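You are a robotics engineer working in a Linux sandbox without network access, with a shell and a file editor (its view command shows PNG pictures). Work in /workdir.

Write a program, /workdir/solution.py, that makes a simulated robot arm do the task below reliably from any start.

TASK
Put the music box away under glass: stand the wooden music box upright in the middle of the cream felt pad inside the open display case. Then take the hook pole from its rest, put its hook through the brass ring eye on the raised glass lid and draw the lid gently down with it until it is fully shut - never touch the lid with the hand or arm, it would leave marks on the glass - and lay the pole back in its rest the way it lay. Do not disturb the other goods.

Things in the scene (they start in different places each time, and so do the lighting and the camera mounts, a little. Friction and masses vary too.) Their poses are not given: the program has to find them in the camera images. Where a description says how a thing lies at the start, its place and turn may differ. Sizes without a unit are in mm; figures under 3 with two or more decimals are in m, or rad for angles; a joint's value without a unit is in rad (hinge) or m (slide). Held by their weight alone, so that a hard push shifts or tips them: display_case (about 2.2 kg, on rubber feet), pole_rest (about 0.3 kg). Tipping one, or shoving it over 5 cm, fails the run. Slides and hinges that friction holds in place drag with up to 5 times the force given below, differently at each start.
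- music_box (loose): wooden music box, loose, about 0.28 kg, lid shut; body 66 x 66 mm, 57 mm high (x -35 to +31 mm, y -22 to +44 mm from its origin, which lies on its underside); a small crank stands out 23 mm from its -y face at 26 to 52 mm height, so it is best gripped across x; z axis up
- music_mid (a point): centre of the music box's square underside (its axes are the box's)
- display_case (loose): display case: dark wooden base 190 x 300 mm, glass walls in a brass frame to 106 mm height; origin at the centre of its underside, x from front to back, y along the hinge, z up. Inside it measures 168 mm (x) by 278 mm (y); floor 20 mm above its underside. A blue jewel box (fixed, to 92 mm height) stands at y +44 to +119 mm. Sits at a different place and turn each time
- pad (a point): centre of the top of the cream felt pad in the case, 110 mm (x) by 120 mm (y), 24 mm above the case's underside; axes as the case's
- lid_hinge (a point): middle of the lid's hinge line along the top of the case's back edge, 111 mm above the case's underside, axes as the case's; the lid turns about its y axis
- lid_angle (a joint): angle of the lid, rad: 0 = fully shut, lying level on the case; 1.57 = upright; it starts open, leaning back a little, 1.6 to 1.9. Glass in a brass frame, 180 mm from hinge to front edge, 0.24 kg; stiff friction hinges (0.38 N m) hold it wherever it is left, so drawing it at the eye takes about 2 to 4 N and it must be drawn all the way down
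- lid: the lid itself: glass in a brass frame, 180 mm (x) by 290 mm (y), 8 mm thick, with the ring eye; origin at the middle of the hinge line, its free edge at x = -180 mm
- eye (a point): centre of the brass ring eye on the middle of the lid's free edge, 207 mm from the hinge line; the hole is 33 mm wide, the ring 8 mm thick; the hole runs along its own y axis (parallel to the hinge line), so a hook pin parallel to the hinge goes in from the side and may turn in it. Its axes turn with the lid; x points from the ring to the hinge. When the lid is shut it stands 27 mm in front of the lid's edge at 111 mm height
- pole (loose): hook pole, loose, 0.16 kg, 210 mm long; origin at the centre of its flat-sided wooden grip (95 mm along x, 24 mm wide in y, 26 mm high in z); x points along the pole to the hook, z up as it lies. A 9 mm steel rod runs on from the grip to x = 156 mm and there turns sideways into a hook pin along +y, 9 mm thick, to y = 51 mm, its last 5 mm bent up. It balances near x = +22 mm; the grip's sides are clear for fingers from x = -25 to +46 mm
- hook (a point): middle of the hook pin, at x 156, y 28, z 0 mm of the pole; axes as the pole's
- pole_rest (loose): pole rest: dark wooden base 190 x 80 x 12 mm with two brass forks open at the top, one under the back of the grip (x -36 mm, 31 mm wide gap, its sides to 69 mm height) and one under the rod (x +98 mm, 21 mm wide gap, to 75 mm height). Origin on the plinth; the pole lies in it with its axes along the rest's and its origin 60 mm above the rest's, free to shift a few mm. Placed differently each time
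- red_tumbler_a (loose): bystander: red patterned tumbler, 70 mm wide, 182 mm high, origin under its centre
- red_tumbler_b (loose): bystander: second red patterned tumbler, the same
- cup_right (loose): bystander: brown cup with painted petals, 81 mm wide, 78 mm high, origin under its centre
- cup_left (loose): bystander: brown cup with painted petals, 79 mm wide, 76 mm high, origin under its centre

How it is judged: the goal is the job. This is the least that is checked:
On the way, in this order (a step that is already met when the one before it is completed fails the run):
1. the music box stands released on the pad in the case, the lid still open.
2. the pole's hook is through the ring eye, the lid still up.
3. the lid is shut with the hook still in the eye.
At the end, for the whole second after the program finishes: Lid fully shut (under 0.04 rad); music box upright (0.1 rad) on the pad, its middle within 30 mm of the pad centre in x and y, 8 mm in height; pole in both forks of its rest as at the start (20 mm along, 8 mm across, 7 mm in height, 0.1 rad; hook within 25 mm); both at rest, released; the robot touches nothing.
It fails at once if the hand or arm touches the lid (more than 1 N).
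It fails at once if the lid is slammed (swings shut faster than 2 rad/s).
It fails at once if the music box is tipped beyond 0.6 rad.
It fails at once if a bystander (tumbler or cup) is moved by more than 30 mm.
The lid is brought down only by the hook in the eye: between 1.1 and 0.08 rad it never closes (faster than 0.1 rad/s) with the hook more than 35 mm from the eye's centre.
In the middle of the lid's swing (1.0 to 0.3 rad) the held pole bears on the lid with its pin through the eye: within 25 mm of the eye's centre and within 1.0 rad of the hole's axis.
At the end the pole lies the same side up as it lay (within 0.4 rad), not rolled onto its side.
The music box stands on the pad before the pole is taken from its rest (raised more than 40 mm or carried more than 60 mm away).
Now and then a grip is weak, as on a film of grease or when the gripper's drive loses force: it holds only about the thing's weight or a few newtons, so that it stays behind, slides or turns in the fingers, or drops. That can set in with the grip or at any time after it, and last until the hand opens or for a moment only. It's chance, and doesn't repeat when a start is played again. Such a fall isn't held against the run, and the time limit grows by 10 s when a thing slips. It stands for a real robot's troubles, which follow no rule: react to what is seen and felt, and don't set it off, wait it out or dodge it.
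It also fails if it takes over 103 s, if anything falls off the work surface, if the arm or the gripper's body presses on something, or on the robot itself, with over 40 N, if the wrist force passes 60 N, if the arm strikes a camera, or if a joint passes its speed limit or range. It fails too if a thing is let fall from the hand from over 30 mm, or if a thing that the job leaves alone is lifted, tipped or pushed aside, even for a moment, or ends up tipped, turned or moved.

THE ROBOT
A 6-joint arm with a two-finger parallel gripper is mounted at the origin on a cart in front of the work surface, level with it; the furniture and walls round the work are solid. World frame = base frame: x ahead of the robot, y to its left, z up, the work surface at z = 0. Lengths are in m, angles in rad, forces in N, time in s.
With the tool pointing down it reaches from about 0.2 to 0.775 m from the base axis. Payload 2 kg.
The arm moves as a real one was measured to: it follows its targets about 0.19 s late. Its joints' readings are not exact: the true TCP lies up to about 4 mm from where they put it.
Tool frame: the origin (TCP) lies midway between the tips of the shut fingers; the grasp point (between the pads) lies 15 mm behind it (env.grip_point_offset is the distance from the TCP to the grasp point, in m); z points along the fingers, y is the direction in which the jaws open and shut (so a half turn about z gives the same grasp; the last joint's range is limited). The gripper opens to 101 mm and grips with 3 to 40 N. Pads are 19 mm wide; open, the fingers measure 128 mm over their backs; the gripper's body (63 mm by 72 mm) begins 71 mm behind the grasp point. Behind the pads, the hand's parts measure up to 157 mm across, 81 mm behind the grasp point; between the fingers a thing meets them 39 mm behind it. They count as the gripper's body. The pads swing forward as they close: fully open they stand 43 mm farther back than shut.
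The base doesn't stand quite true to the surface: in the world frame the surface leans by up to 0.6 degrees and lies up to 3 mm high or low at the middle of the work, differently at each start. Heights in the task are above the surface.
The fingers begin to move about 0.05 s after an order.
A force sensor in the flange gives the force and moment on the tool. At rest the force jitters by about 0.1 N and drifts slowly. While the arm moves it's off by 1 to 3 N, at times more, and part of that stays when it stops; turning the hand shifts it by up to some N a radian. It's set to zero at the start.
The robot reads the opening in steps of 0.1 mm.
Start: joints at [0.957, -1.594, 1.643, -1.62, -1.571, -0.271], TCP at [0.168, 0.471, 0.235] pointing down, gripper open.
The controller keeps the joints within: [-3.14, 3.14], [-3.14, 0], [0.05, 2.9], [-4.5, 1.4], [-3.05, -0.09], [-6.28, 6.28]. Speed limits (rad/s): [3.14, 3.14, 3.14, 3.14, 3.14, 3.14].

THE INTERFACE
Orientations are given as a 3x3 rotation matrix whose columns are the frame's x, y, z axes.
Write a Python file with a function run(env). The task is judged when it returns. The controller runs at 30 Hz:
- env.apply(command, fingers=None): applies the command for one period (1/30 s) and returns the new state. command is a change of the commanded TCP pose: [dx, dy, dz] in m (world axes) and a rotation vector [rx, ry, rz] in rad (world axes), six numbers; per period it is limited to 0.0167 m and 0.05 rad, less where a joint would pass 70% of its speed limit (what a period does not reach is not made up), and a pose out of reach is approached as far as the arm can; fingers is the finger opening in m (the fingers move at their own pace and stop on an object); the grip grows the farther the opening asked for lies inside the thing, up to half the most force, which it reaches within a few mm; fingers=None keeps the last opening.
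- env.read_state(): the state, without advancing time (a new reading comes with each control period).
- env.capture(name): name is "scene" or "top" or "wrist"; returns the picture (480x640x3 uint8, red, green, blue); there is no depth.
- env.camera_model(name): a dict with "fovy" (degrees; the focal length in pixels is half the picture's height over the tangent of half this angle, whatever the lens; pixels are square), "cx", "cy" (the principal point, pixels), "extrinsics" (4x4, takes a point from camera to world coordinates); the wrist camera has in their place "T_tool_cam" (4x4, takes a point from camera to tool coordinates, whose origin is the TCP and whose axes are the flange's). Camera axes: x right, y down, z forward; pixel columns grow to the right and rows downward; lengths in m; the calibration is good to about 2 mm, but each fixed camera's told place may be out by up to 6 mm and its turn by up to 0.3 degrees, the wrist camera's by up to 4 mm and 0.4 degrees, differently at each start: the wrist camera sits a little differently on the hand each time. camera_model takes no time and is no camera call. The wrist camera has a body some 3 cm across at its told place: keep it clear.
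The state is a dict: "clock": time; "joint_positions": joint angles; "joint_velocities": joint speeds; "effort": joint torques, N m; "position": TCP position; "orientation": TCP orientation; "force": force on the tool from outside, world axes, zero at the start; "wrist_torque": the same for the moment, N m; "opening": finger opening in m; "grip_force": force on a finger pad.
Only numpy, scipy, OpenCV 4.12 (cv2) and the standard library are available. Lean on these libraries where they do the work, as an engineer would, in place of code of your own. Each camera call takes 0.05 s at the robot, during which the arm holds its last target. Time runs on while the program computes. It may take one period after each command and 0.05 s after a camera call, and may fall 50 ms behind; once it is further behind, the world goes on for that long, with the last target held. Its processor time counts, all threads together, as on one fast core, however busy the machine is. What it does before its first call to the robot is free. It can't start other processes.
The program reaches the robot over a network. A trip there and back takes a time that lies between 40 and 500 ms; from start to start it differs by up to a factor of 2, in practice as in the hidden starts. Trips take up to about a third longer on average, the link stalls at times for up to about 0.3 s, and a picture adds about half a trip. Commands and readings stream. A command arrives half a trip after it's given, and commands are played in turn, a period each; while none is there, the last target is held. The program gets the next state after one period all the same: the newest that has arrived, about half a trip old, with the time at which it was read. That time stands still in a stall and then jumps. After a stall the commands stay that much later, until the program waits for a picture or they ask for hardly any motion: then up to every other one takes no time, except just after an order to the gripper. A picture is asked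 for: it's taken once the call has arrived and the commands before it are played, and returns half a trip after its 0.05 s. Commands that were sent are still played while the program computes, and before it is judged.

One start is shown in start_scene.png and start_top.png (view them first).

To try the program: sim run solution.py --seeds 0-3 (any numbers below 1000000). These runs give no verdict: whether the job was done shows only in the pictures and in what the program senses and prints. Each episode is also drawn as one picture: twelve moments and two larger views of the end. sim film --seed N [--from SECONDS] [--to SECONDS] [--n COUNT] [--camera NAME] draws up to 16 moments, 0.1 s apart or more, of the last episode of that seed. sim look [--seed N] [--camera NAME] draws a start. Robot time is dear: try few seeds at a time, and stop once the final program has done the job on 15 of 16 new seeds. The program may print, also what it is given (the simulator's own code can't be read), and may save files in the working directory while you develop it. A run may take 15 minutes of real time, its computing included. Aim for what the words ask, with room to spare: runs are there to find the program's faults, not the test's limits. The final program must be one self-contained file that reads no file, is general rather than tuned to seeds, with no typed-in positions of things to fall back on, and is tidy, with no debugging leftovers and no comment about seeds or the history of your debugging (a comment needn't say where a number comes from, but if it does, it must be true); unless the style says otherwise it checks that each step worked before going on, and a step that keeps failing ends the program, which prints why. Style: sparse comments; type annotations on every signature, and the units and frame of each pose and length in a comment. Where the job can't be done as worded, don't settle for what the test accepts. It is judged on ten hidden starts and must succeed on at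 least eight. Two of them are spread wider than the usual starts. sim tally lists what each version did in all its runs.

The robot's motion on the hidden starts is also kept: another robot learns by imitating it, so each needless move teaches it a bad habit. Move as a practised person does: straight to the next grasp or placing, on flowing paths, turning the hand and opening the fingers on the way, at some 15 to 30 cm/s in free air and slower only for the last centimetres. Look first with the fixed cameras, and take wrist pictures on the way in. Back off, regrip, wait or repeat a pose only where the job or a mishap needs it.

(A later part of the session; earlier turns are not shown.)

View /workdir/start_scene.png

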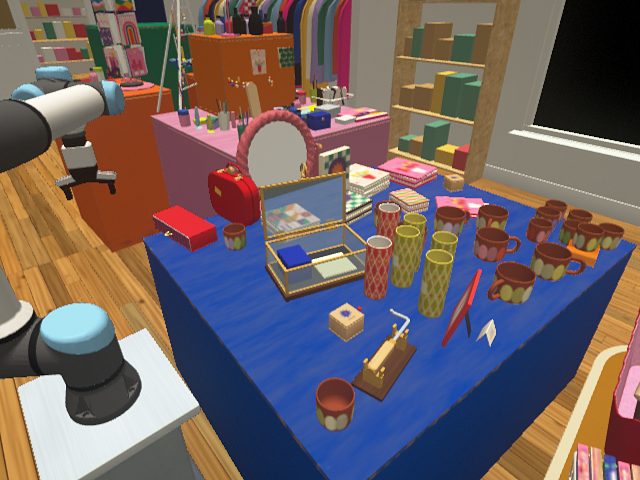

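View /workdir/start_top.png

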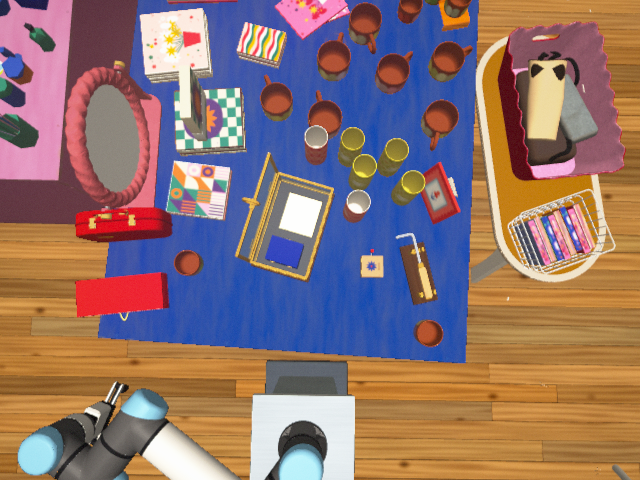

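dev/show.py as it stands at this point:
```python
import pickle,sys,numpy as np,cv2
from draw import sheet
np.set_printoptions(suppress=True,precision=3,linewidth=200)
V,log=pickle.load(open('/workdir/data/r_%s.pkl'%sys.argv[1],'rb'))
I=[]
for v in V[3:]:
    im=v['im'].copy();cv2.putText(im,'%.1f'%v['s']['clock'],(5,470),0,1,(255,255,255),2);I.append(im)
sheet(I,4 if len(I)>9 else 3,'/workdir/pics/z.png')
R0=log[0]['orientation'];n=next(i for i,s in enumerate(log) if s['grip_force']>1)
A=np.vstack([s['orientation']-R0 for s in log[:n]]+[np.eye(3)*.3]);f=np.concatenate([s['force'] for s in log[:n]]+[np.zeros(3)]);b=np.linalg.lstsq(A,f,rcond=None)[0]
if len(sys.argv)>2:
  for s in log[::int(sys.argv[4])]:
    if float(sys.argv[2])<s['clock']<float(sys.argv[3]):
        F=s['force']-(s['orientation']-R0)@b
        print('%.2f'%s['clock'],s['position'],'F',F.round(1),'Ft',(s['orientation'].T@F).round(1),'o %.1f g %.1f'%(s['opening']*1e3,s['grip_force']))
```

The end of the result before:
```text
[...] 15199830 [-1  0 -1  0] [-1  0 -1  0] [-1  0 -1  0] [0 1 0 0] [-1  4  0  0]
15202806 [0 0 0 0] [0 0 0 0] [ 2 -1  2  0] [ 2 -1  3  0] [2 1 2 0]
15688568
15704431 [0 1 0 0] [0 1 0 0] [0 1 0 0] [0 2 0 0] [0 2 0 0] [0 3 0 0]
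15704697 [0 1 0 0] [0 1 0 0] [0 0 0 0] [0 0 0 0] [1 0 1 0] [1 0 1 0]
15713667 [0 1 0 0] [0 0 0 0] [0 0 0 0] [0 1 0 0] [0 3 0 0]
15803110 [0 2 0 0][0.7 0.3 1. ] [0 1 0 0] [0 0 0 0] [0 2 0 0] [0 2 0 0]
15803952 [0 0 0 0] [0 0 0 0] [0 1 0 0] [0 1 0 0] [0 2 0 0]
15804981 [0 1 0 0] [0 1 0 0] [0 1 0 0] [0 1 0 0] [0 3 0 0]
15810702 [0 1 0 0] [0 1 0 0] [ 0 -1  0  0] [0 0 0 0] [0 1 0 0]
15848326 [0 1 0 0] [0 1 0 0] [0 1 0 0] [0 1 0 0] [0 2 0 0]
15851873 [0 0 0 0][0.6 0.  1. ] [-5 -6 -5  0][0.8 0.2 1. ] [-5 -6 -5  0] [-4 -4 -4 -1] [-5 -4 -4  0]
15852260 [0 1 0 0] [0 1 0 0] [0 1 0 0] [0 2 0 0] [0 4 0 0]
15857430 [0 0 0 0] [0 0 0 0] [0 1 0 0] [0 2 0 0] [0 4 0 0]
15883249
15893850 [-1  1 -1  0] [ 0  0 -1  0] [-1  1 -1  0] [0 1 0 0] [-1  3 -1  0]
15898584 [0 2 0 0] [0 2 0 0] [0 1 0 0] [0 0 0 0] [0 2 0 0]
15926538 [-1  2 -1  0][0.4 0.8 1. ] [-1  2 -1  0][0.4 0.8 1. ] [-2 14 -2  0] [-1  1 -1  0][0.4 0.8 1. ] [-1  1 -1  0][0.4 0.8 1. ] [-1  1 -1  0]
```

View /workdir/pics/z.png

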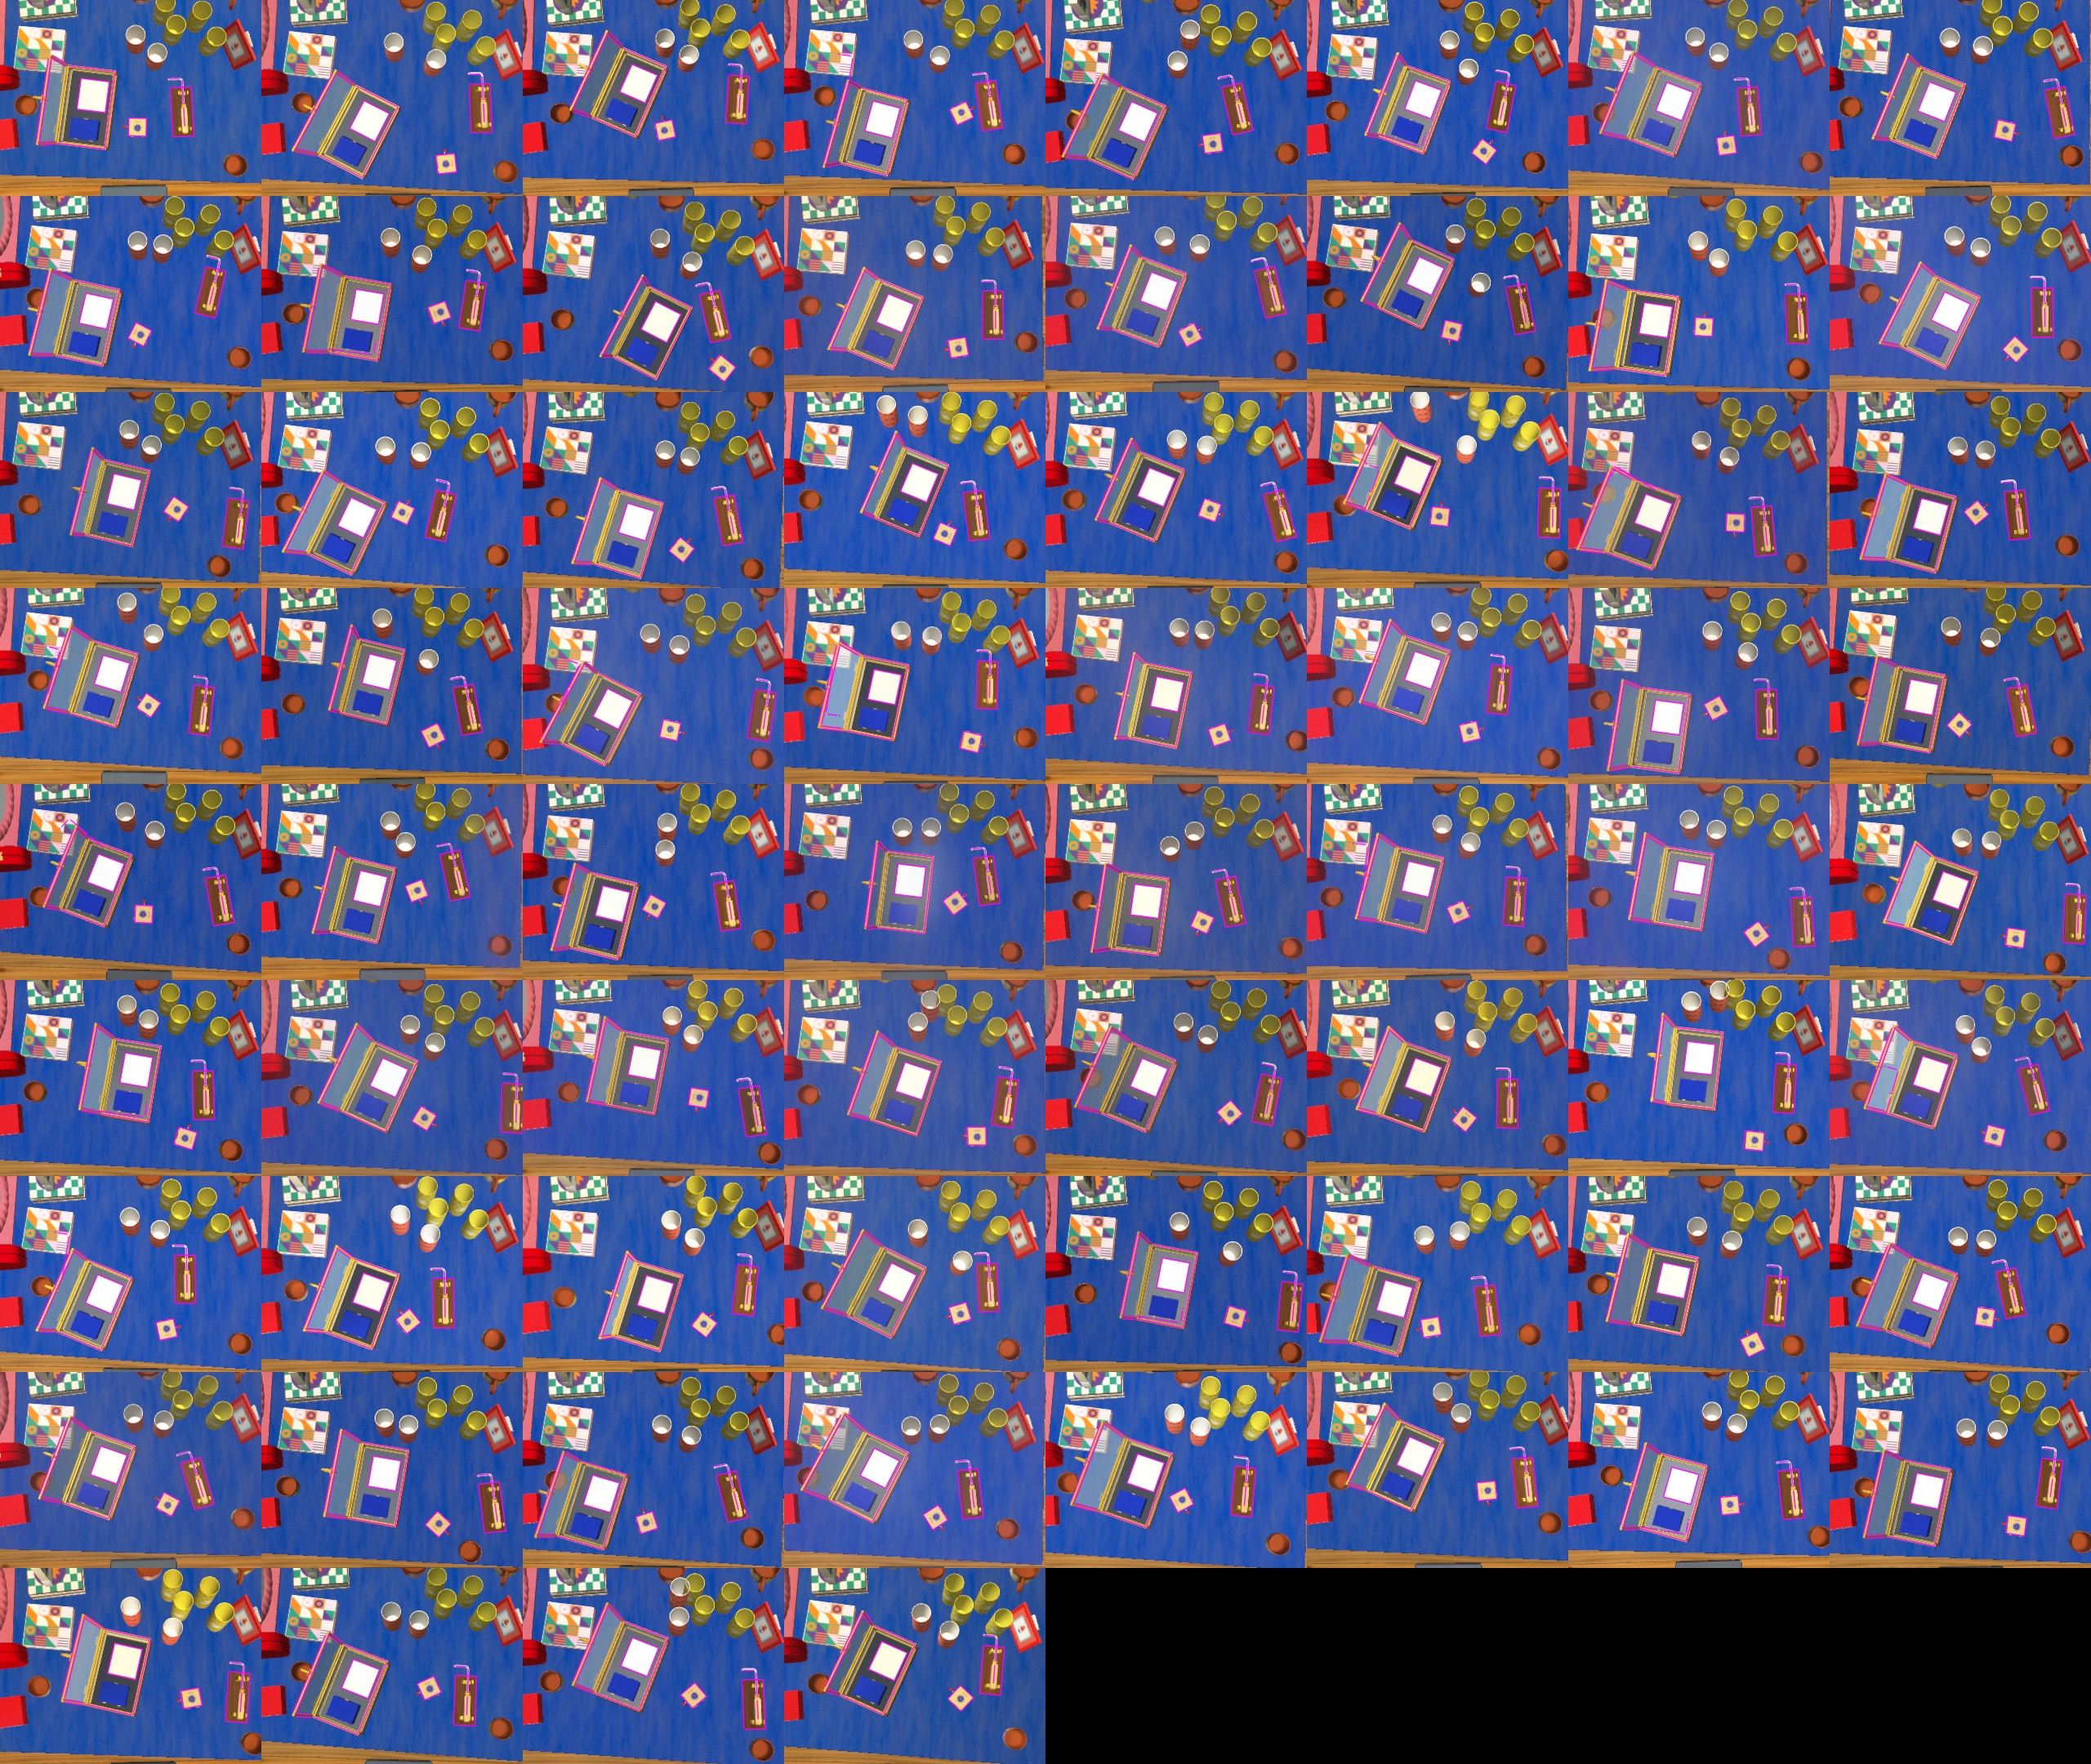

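```bash
cd /workdir; sed -n '/^seed 104: /,/pkl/p' dev/o1.txt | sed -n '14,22p' | cut -c1-170; python3 dev/show.py 15851873 18 20.5 2 | cut -c1-120
```

View /workdir/pics/z.png

```text
    13.4 rest [-0.0003 -0.0012 -0.0053  0.0061  0.0061 -0.0004  0.0032] [0.7297 1.    ]
    15.0 swing 0.67 0.15
    15.1 route [ 0.04   -0.06    0.      0.0131  3.1867]
    18.1 held [ 0.0003 -0.001   0.0005] 0.019 [0.6875 0.125  1.    ]
    18.1 lid 1.7062 1.7245 [ 0.6217  0.141  -0.0028  1.1526] [ 0.6192  0.1407 -0.0028  1.1633] [0.9259 0.8488] [-0.0101 -0.0654  0.0004]
    19.8 held [-0.0034  0.0006 -0.0043] 0.0006 [0.8125 0.4667 1.    ]
    19.8 lid 1.7245 1.7198 [ 0.6215  0.1409 -0.0022  1.1537] [ 0.6217  0.141  -0.0028  1.1526] [0.8636 0.9787] [0.0078 0.0013 0.0013]
    23.3 held [ 0.     -0.0001 -0.0001] 0.0032 [0.625  0.8125 1.    ]
    23.3 lid 0.67 0.6767 [ 0.6205  0.1419 -0.0035  1.1505] [ 0.6215  0.1409 -0.0022  1.1537] [1.     0.9222] [-0.0065 -0.0017 -0.0122]
18.16 [0.704 0.113 0.272] F [ 0.1  0.8 -1.3] Ft [-0.7 -0.3  1.3] o 23.5 g 20.4
18.23 [0.704 0.113 0.272] F [ 0.3  0.6 -1.3] Ft [-0.8  0.   1.2] o 23.5 g 20.4
18.30 [0.704 0.113 0.272] F [ 0.5  0.8 -1.1] Ft [-0.5  0.1  1.3] o 23.5 g 20.4
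18.37 [0.704 0.113 0.273] F [ 0.3  0.8 -1.1] Ft [-0.5 -0.   1.3] o 23.5 g 20.4
18.43 [0.704 0.113 0.272] F [ 0.3  0.7 -0.8] Ft [-0.3  0.1  1. ] o 23.5 g 20.4
18.49 [0.704 0.113 0.272] F [ 0.5  0.1 -0.8] Ft [-0.5  0.4  0.7] o 23.5 g 20.4
18.56 [0.703 0.114 0.271] F [ 1.1 -0.1 -1.4] Ft [-1.   1.1  1. ] o 23.5 g 20.4
18.62 [0.701 0.115 0.27 ] F [ 1.4  0.6 -0.3] Ft [0.3 1.1 1.1] o 23.5 g 20.4
18.70 [0.698 0.116 0.267] F [ 1.8  0.5 -0.4] Ft [0.2 1.4 1.2] o 23.5 g 20.4
18.76 [0.695 0.117 0.265] F [ 0.2  0.6 -0.8] Ft [-0.4 -0.   1. ] o 23.5 g 20.4
18.82 [0.691 0.119 0.263] F [ 0.3  1.4 -0.7] Ft [ 0.  -0.3  1.6] o 23.5 g 20.4
18.89 [0.687 0.121 0.261] F [ 1.4  1.9 -0.7] Ft [0.5 0.5 2.4] o 23.5 g 20.4
18.96 [0.683 0.123 0.259] F [ 1.   1.2 -2. ] Ft [-1.   0.4  2.2] o 23.5 g 20.4
19.02 [0.678 0.125 0.259] F [ 0.8  0.8 -1.7] Ft [-1.   0.4  1.7] o 23.5 g 20.4
19.10 [0.672 0.127 0.258] F [-0.5  0.4 -1.4] Ft [-1.2 -0.6  0.8] o 23.5 g 20.4
19.16 [0.668 0.129 0.258] F [ 0.2  1.1 -0.6] Ft [-0.  -0.2  1.3] o 23.5 g 20.4
19.23 [0.663 0.132 0.258] F [ 1.   0.8 -1.1] Ft [-0.4  0.5  1.6] o 23.5 g 20.4
19.29 [0.658 0.134 0.258] F [ 1.4  0.4 -0.3] Ft [0.2 1.1 1. ] o 23.5 g 20.4
19.36 [0.653 0.136 0.258] F [-0.   1.8 -0.5] Ft [ 0.3 -0.8  1.7] o 23.5 g 20.4
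19.42 [0.65  0.137 0.258] F [ 0.5  1.1 -0.7] Ft [-0.1 -0.   1.4] o 23.5 g 20.4
19.49 [0.647 0.139 0.258] F [ 0.4  0.8 -1.3] Ft [-0.7  0.   1.4] o 23.5 g 20.4
19.57 [0.645 0.139 0.258] F [ 0.8  0.6 -1.1] Ft [-0.6  0.4  1.3] o 23.6 g 15.2
19.85 [0.644 0.14  0.257] F [ 1.2  0.4 -0.9] Ft [-0.3  1.   1.2] o 23.4 g 21.9
19.92 [0.644 0.14  0.257] F [ 0.9  0.4 -0.8] Ft [-0.3  0.7  1. ] o 23.4 g 21.9
19.98 [0.644 0.14  0.257] F [ 1.1  0.4 -1. ] Ft [-0.5  0.9  1.2] o 23.4 g 21.9
20.04 [0.644 0.14  0.257] F [ 1.1  0.7 -1. ] Ft [-0.3  0.7  1.4] o 23.4 g 21.9
20.11 [0.644 0.14  0.258] F [ 1.   0.9 -1.3] Ft [-0.5  0.6  1.7] o 23.4 g 21.9
20.18 [0.643 0.139 0.258] F [ 1.1  0.6 -0.9] Ft [-0.4  0.8  1.3] o 23.4 g 21.9
20.25 [0.643 0.137 0.258] F [ 1.5  1.9 -0.7] Ft [0.5 0.6 2.4] o 23.4 g 21.9
20.32 [0.642 0.135 0.259] F [ 1.2  2.  -0.9] Ft [0.3 0.3 2.5] o 23.4 g 21.9
20.38 [0.641 0.131 0.26 ] F [ 2.1  4.7 -0.6] Ft [1.9 0.  4.9] o 23.4 g 21.5
20.45 [0.639 0.127 0.26 ] F [3.  6.4 0.9] Ft [4.1 0.2 5.8] o 23.4 g 21.3
```

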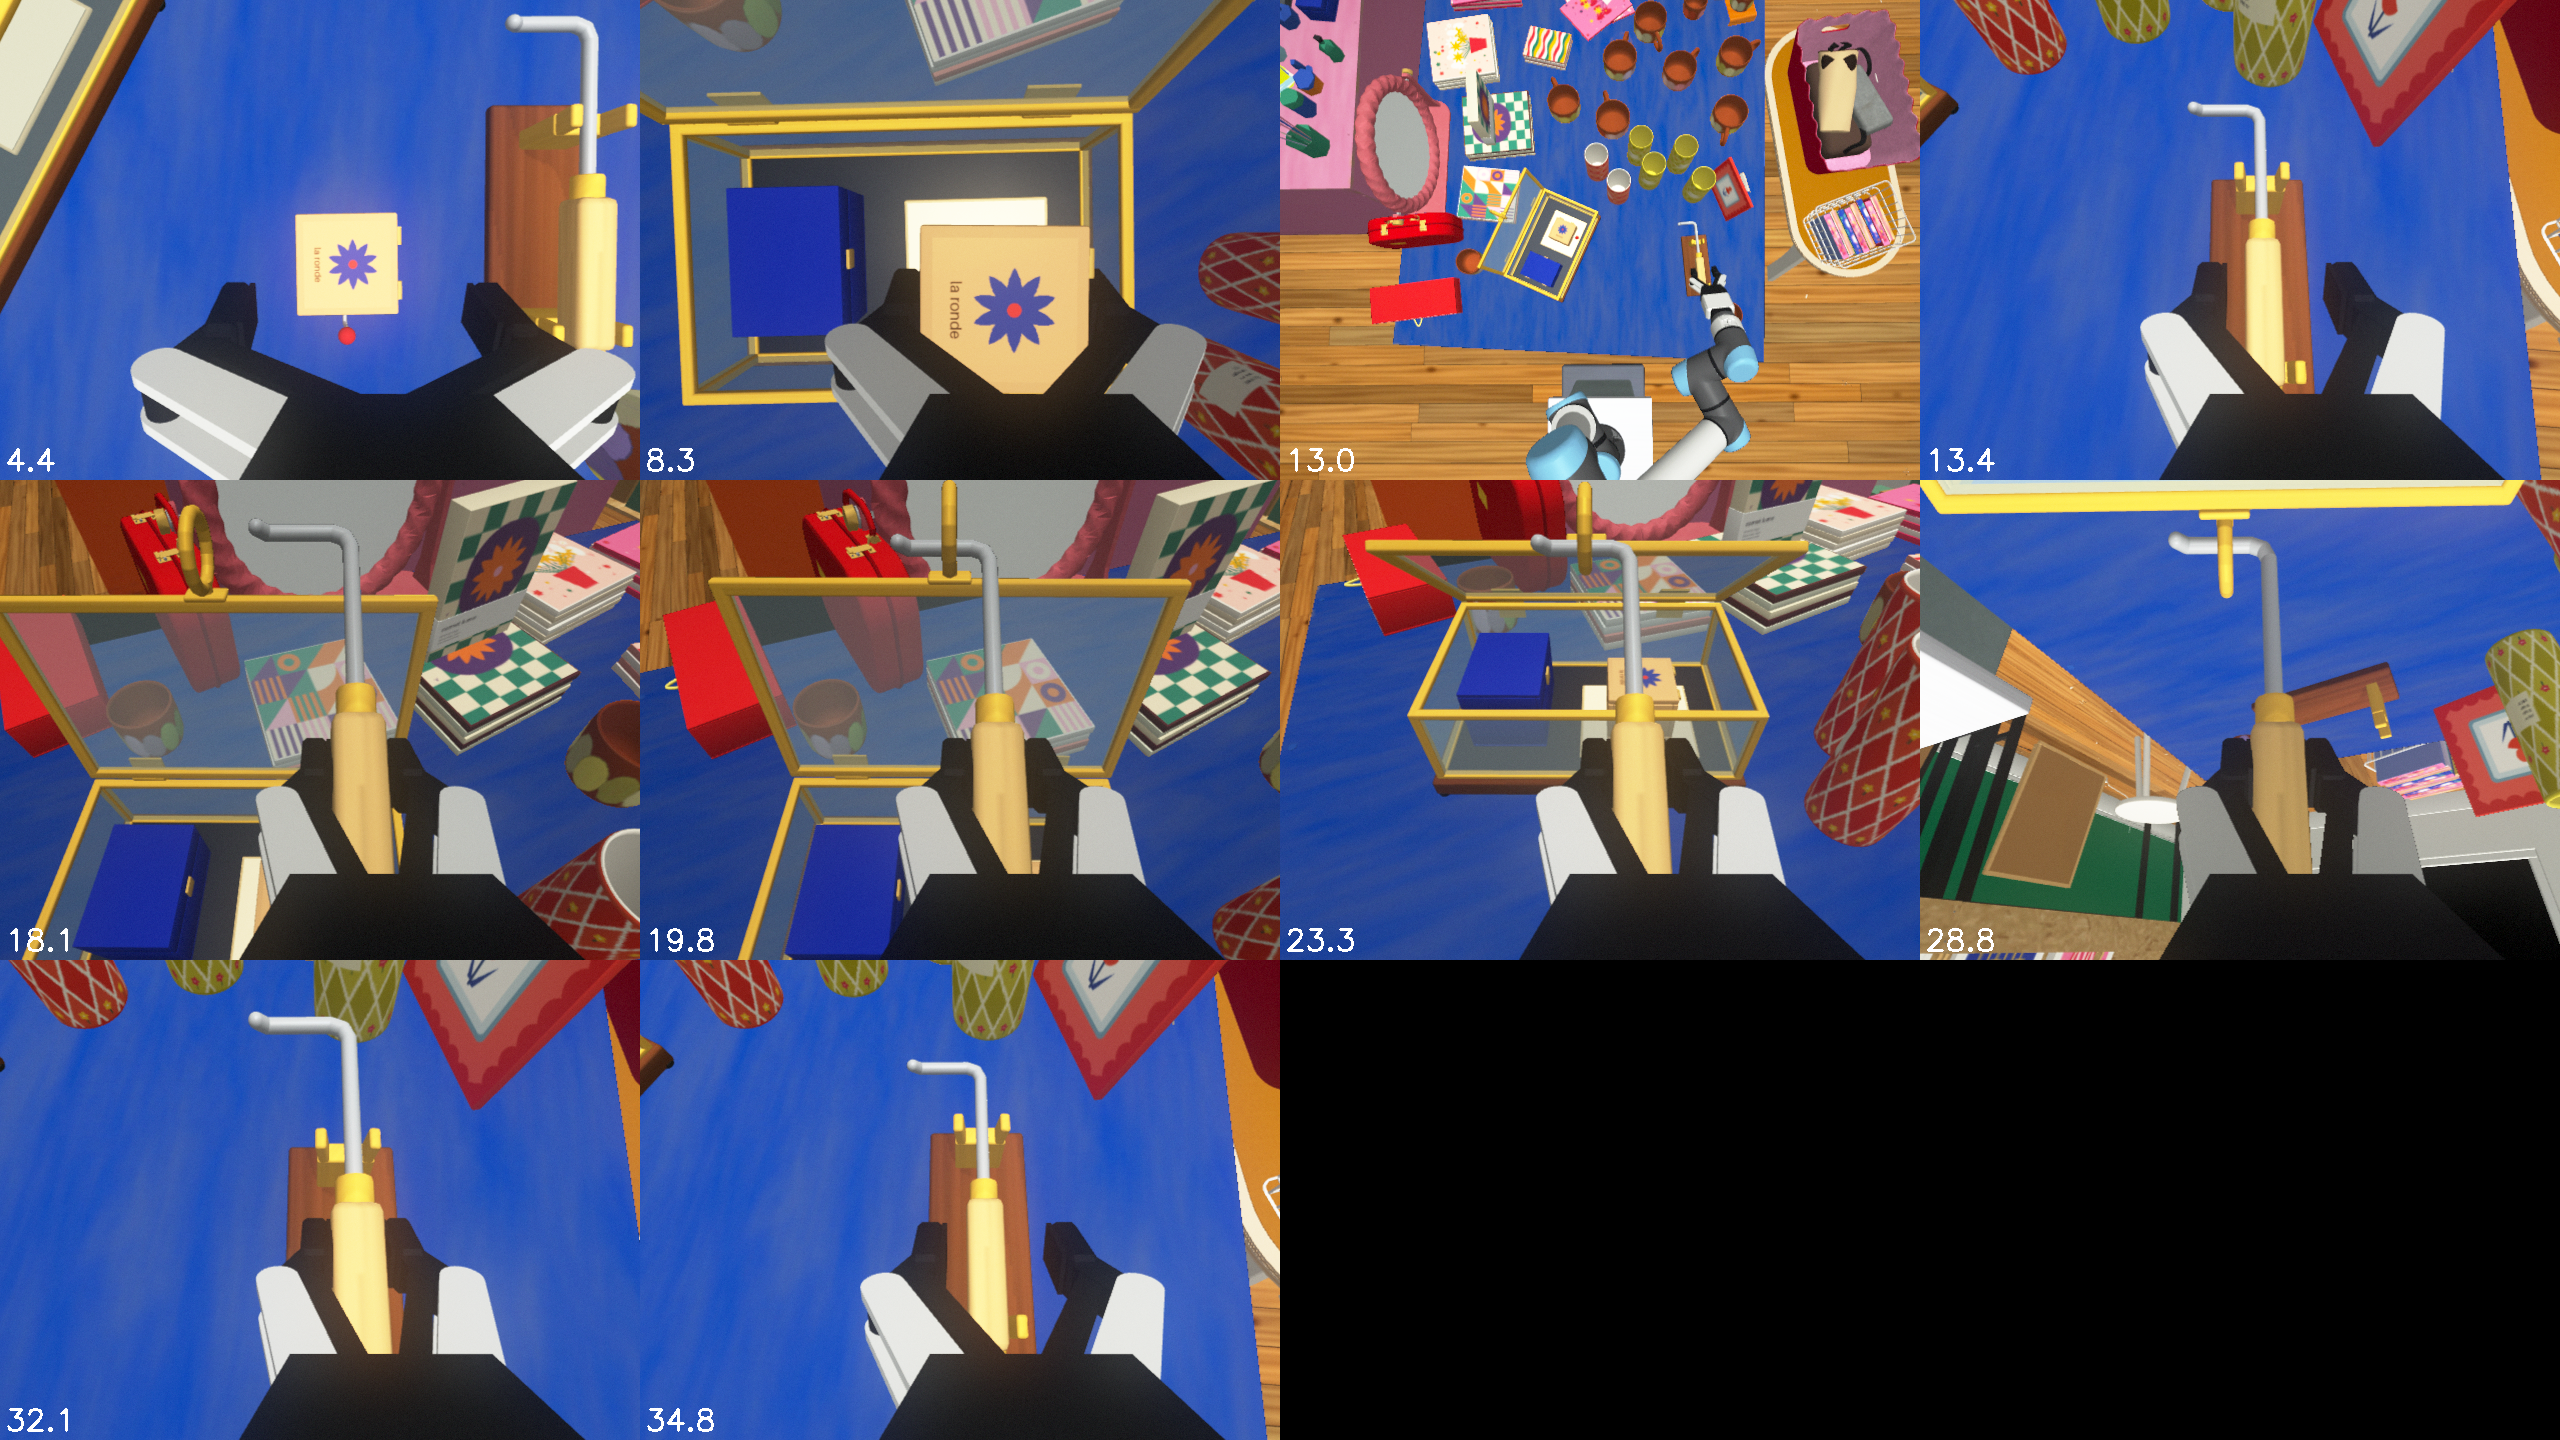

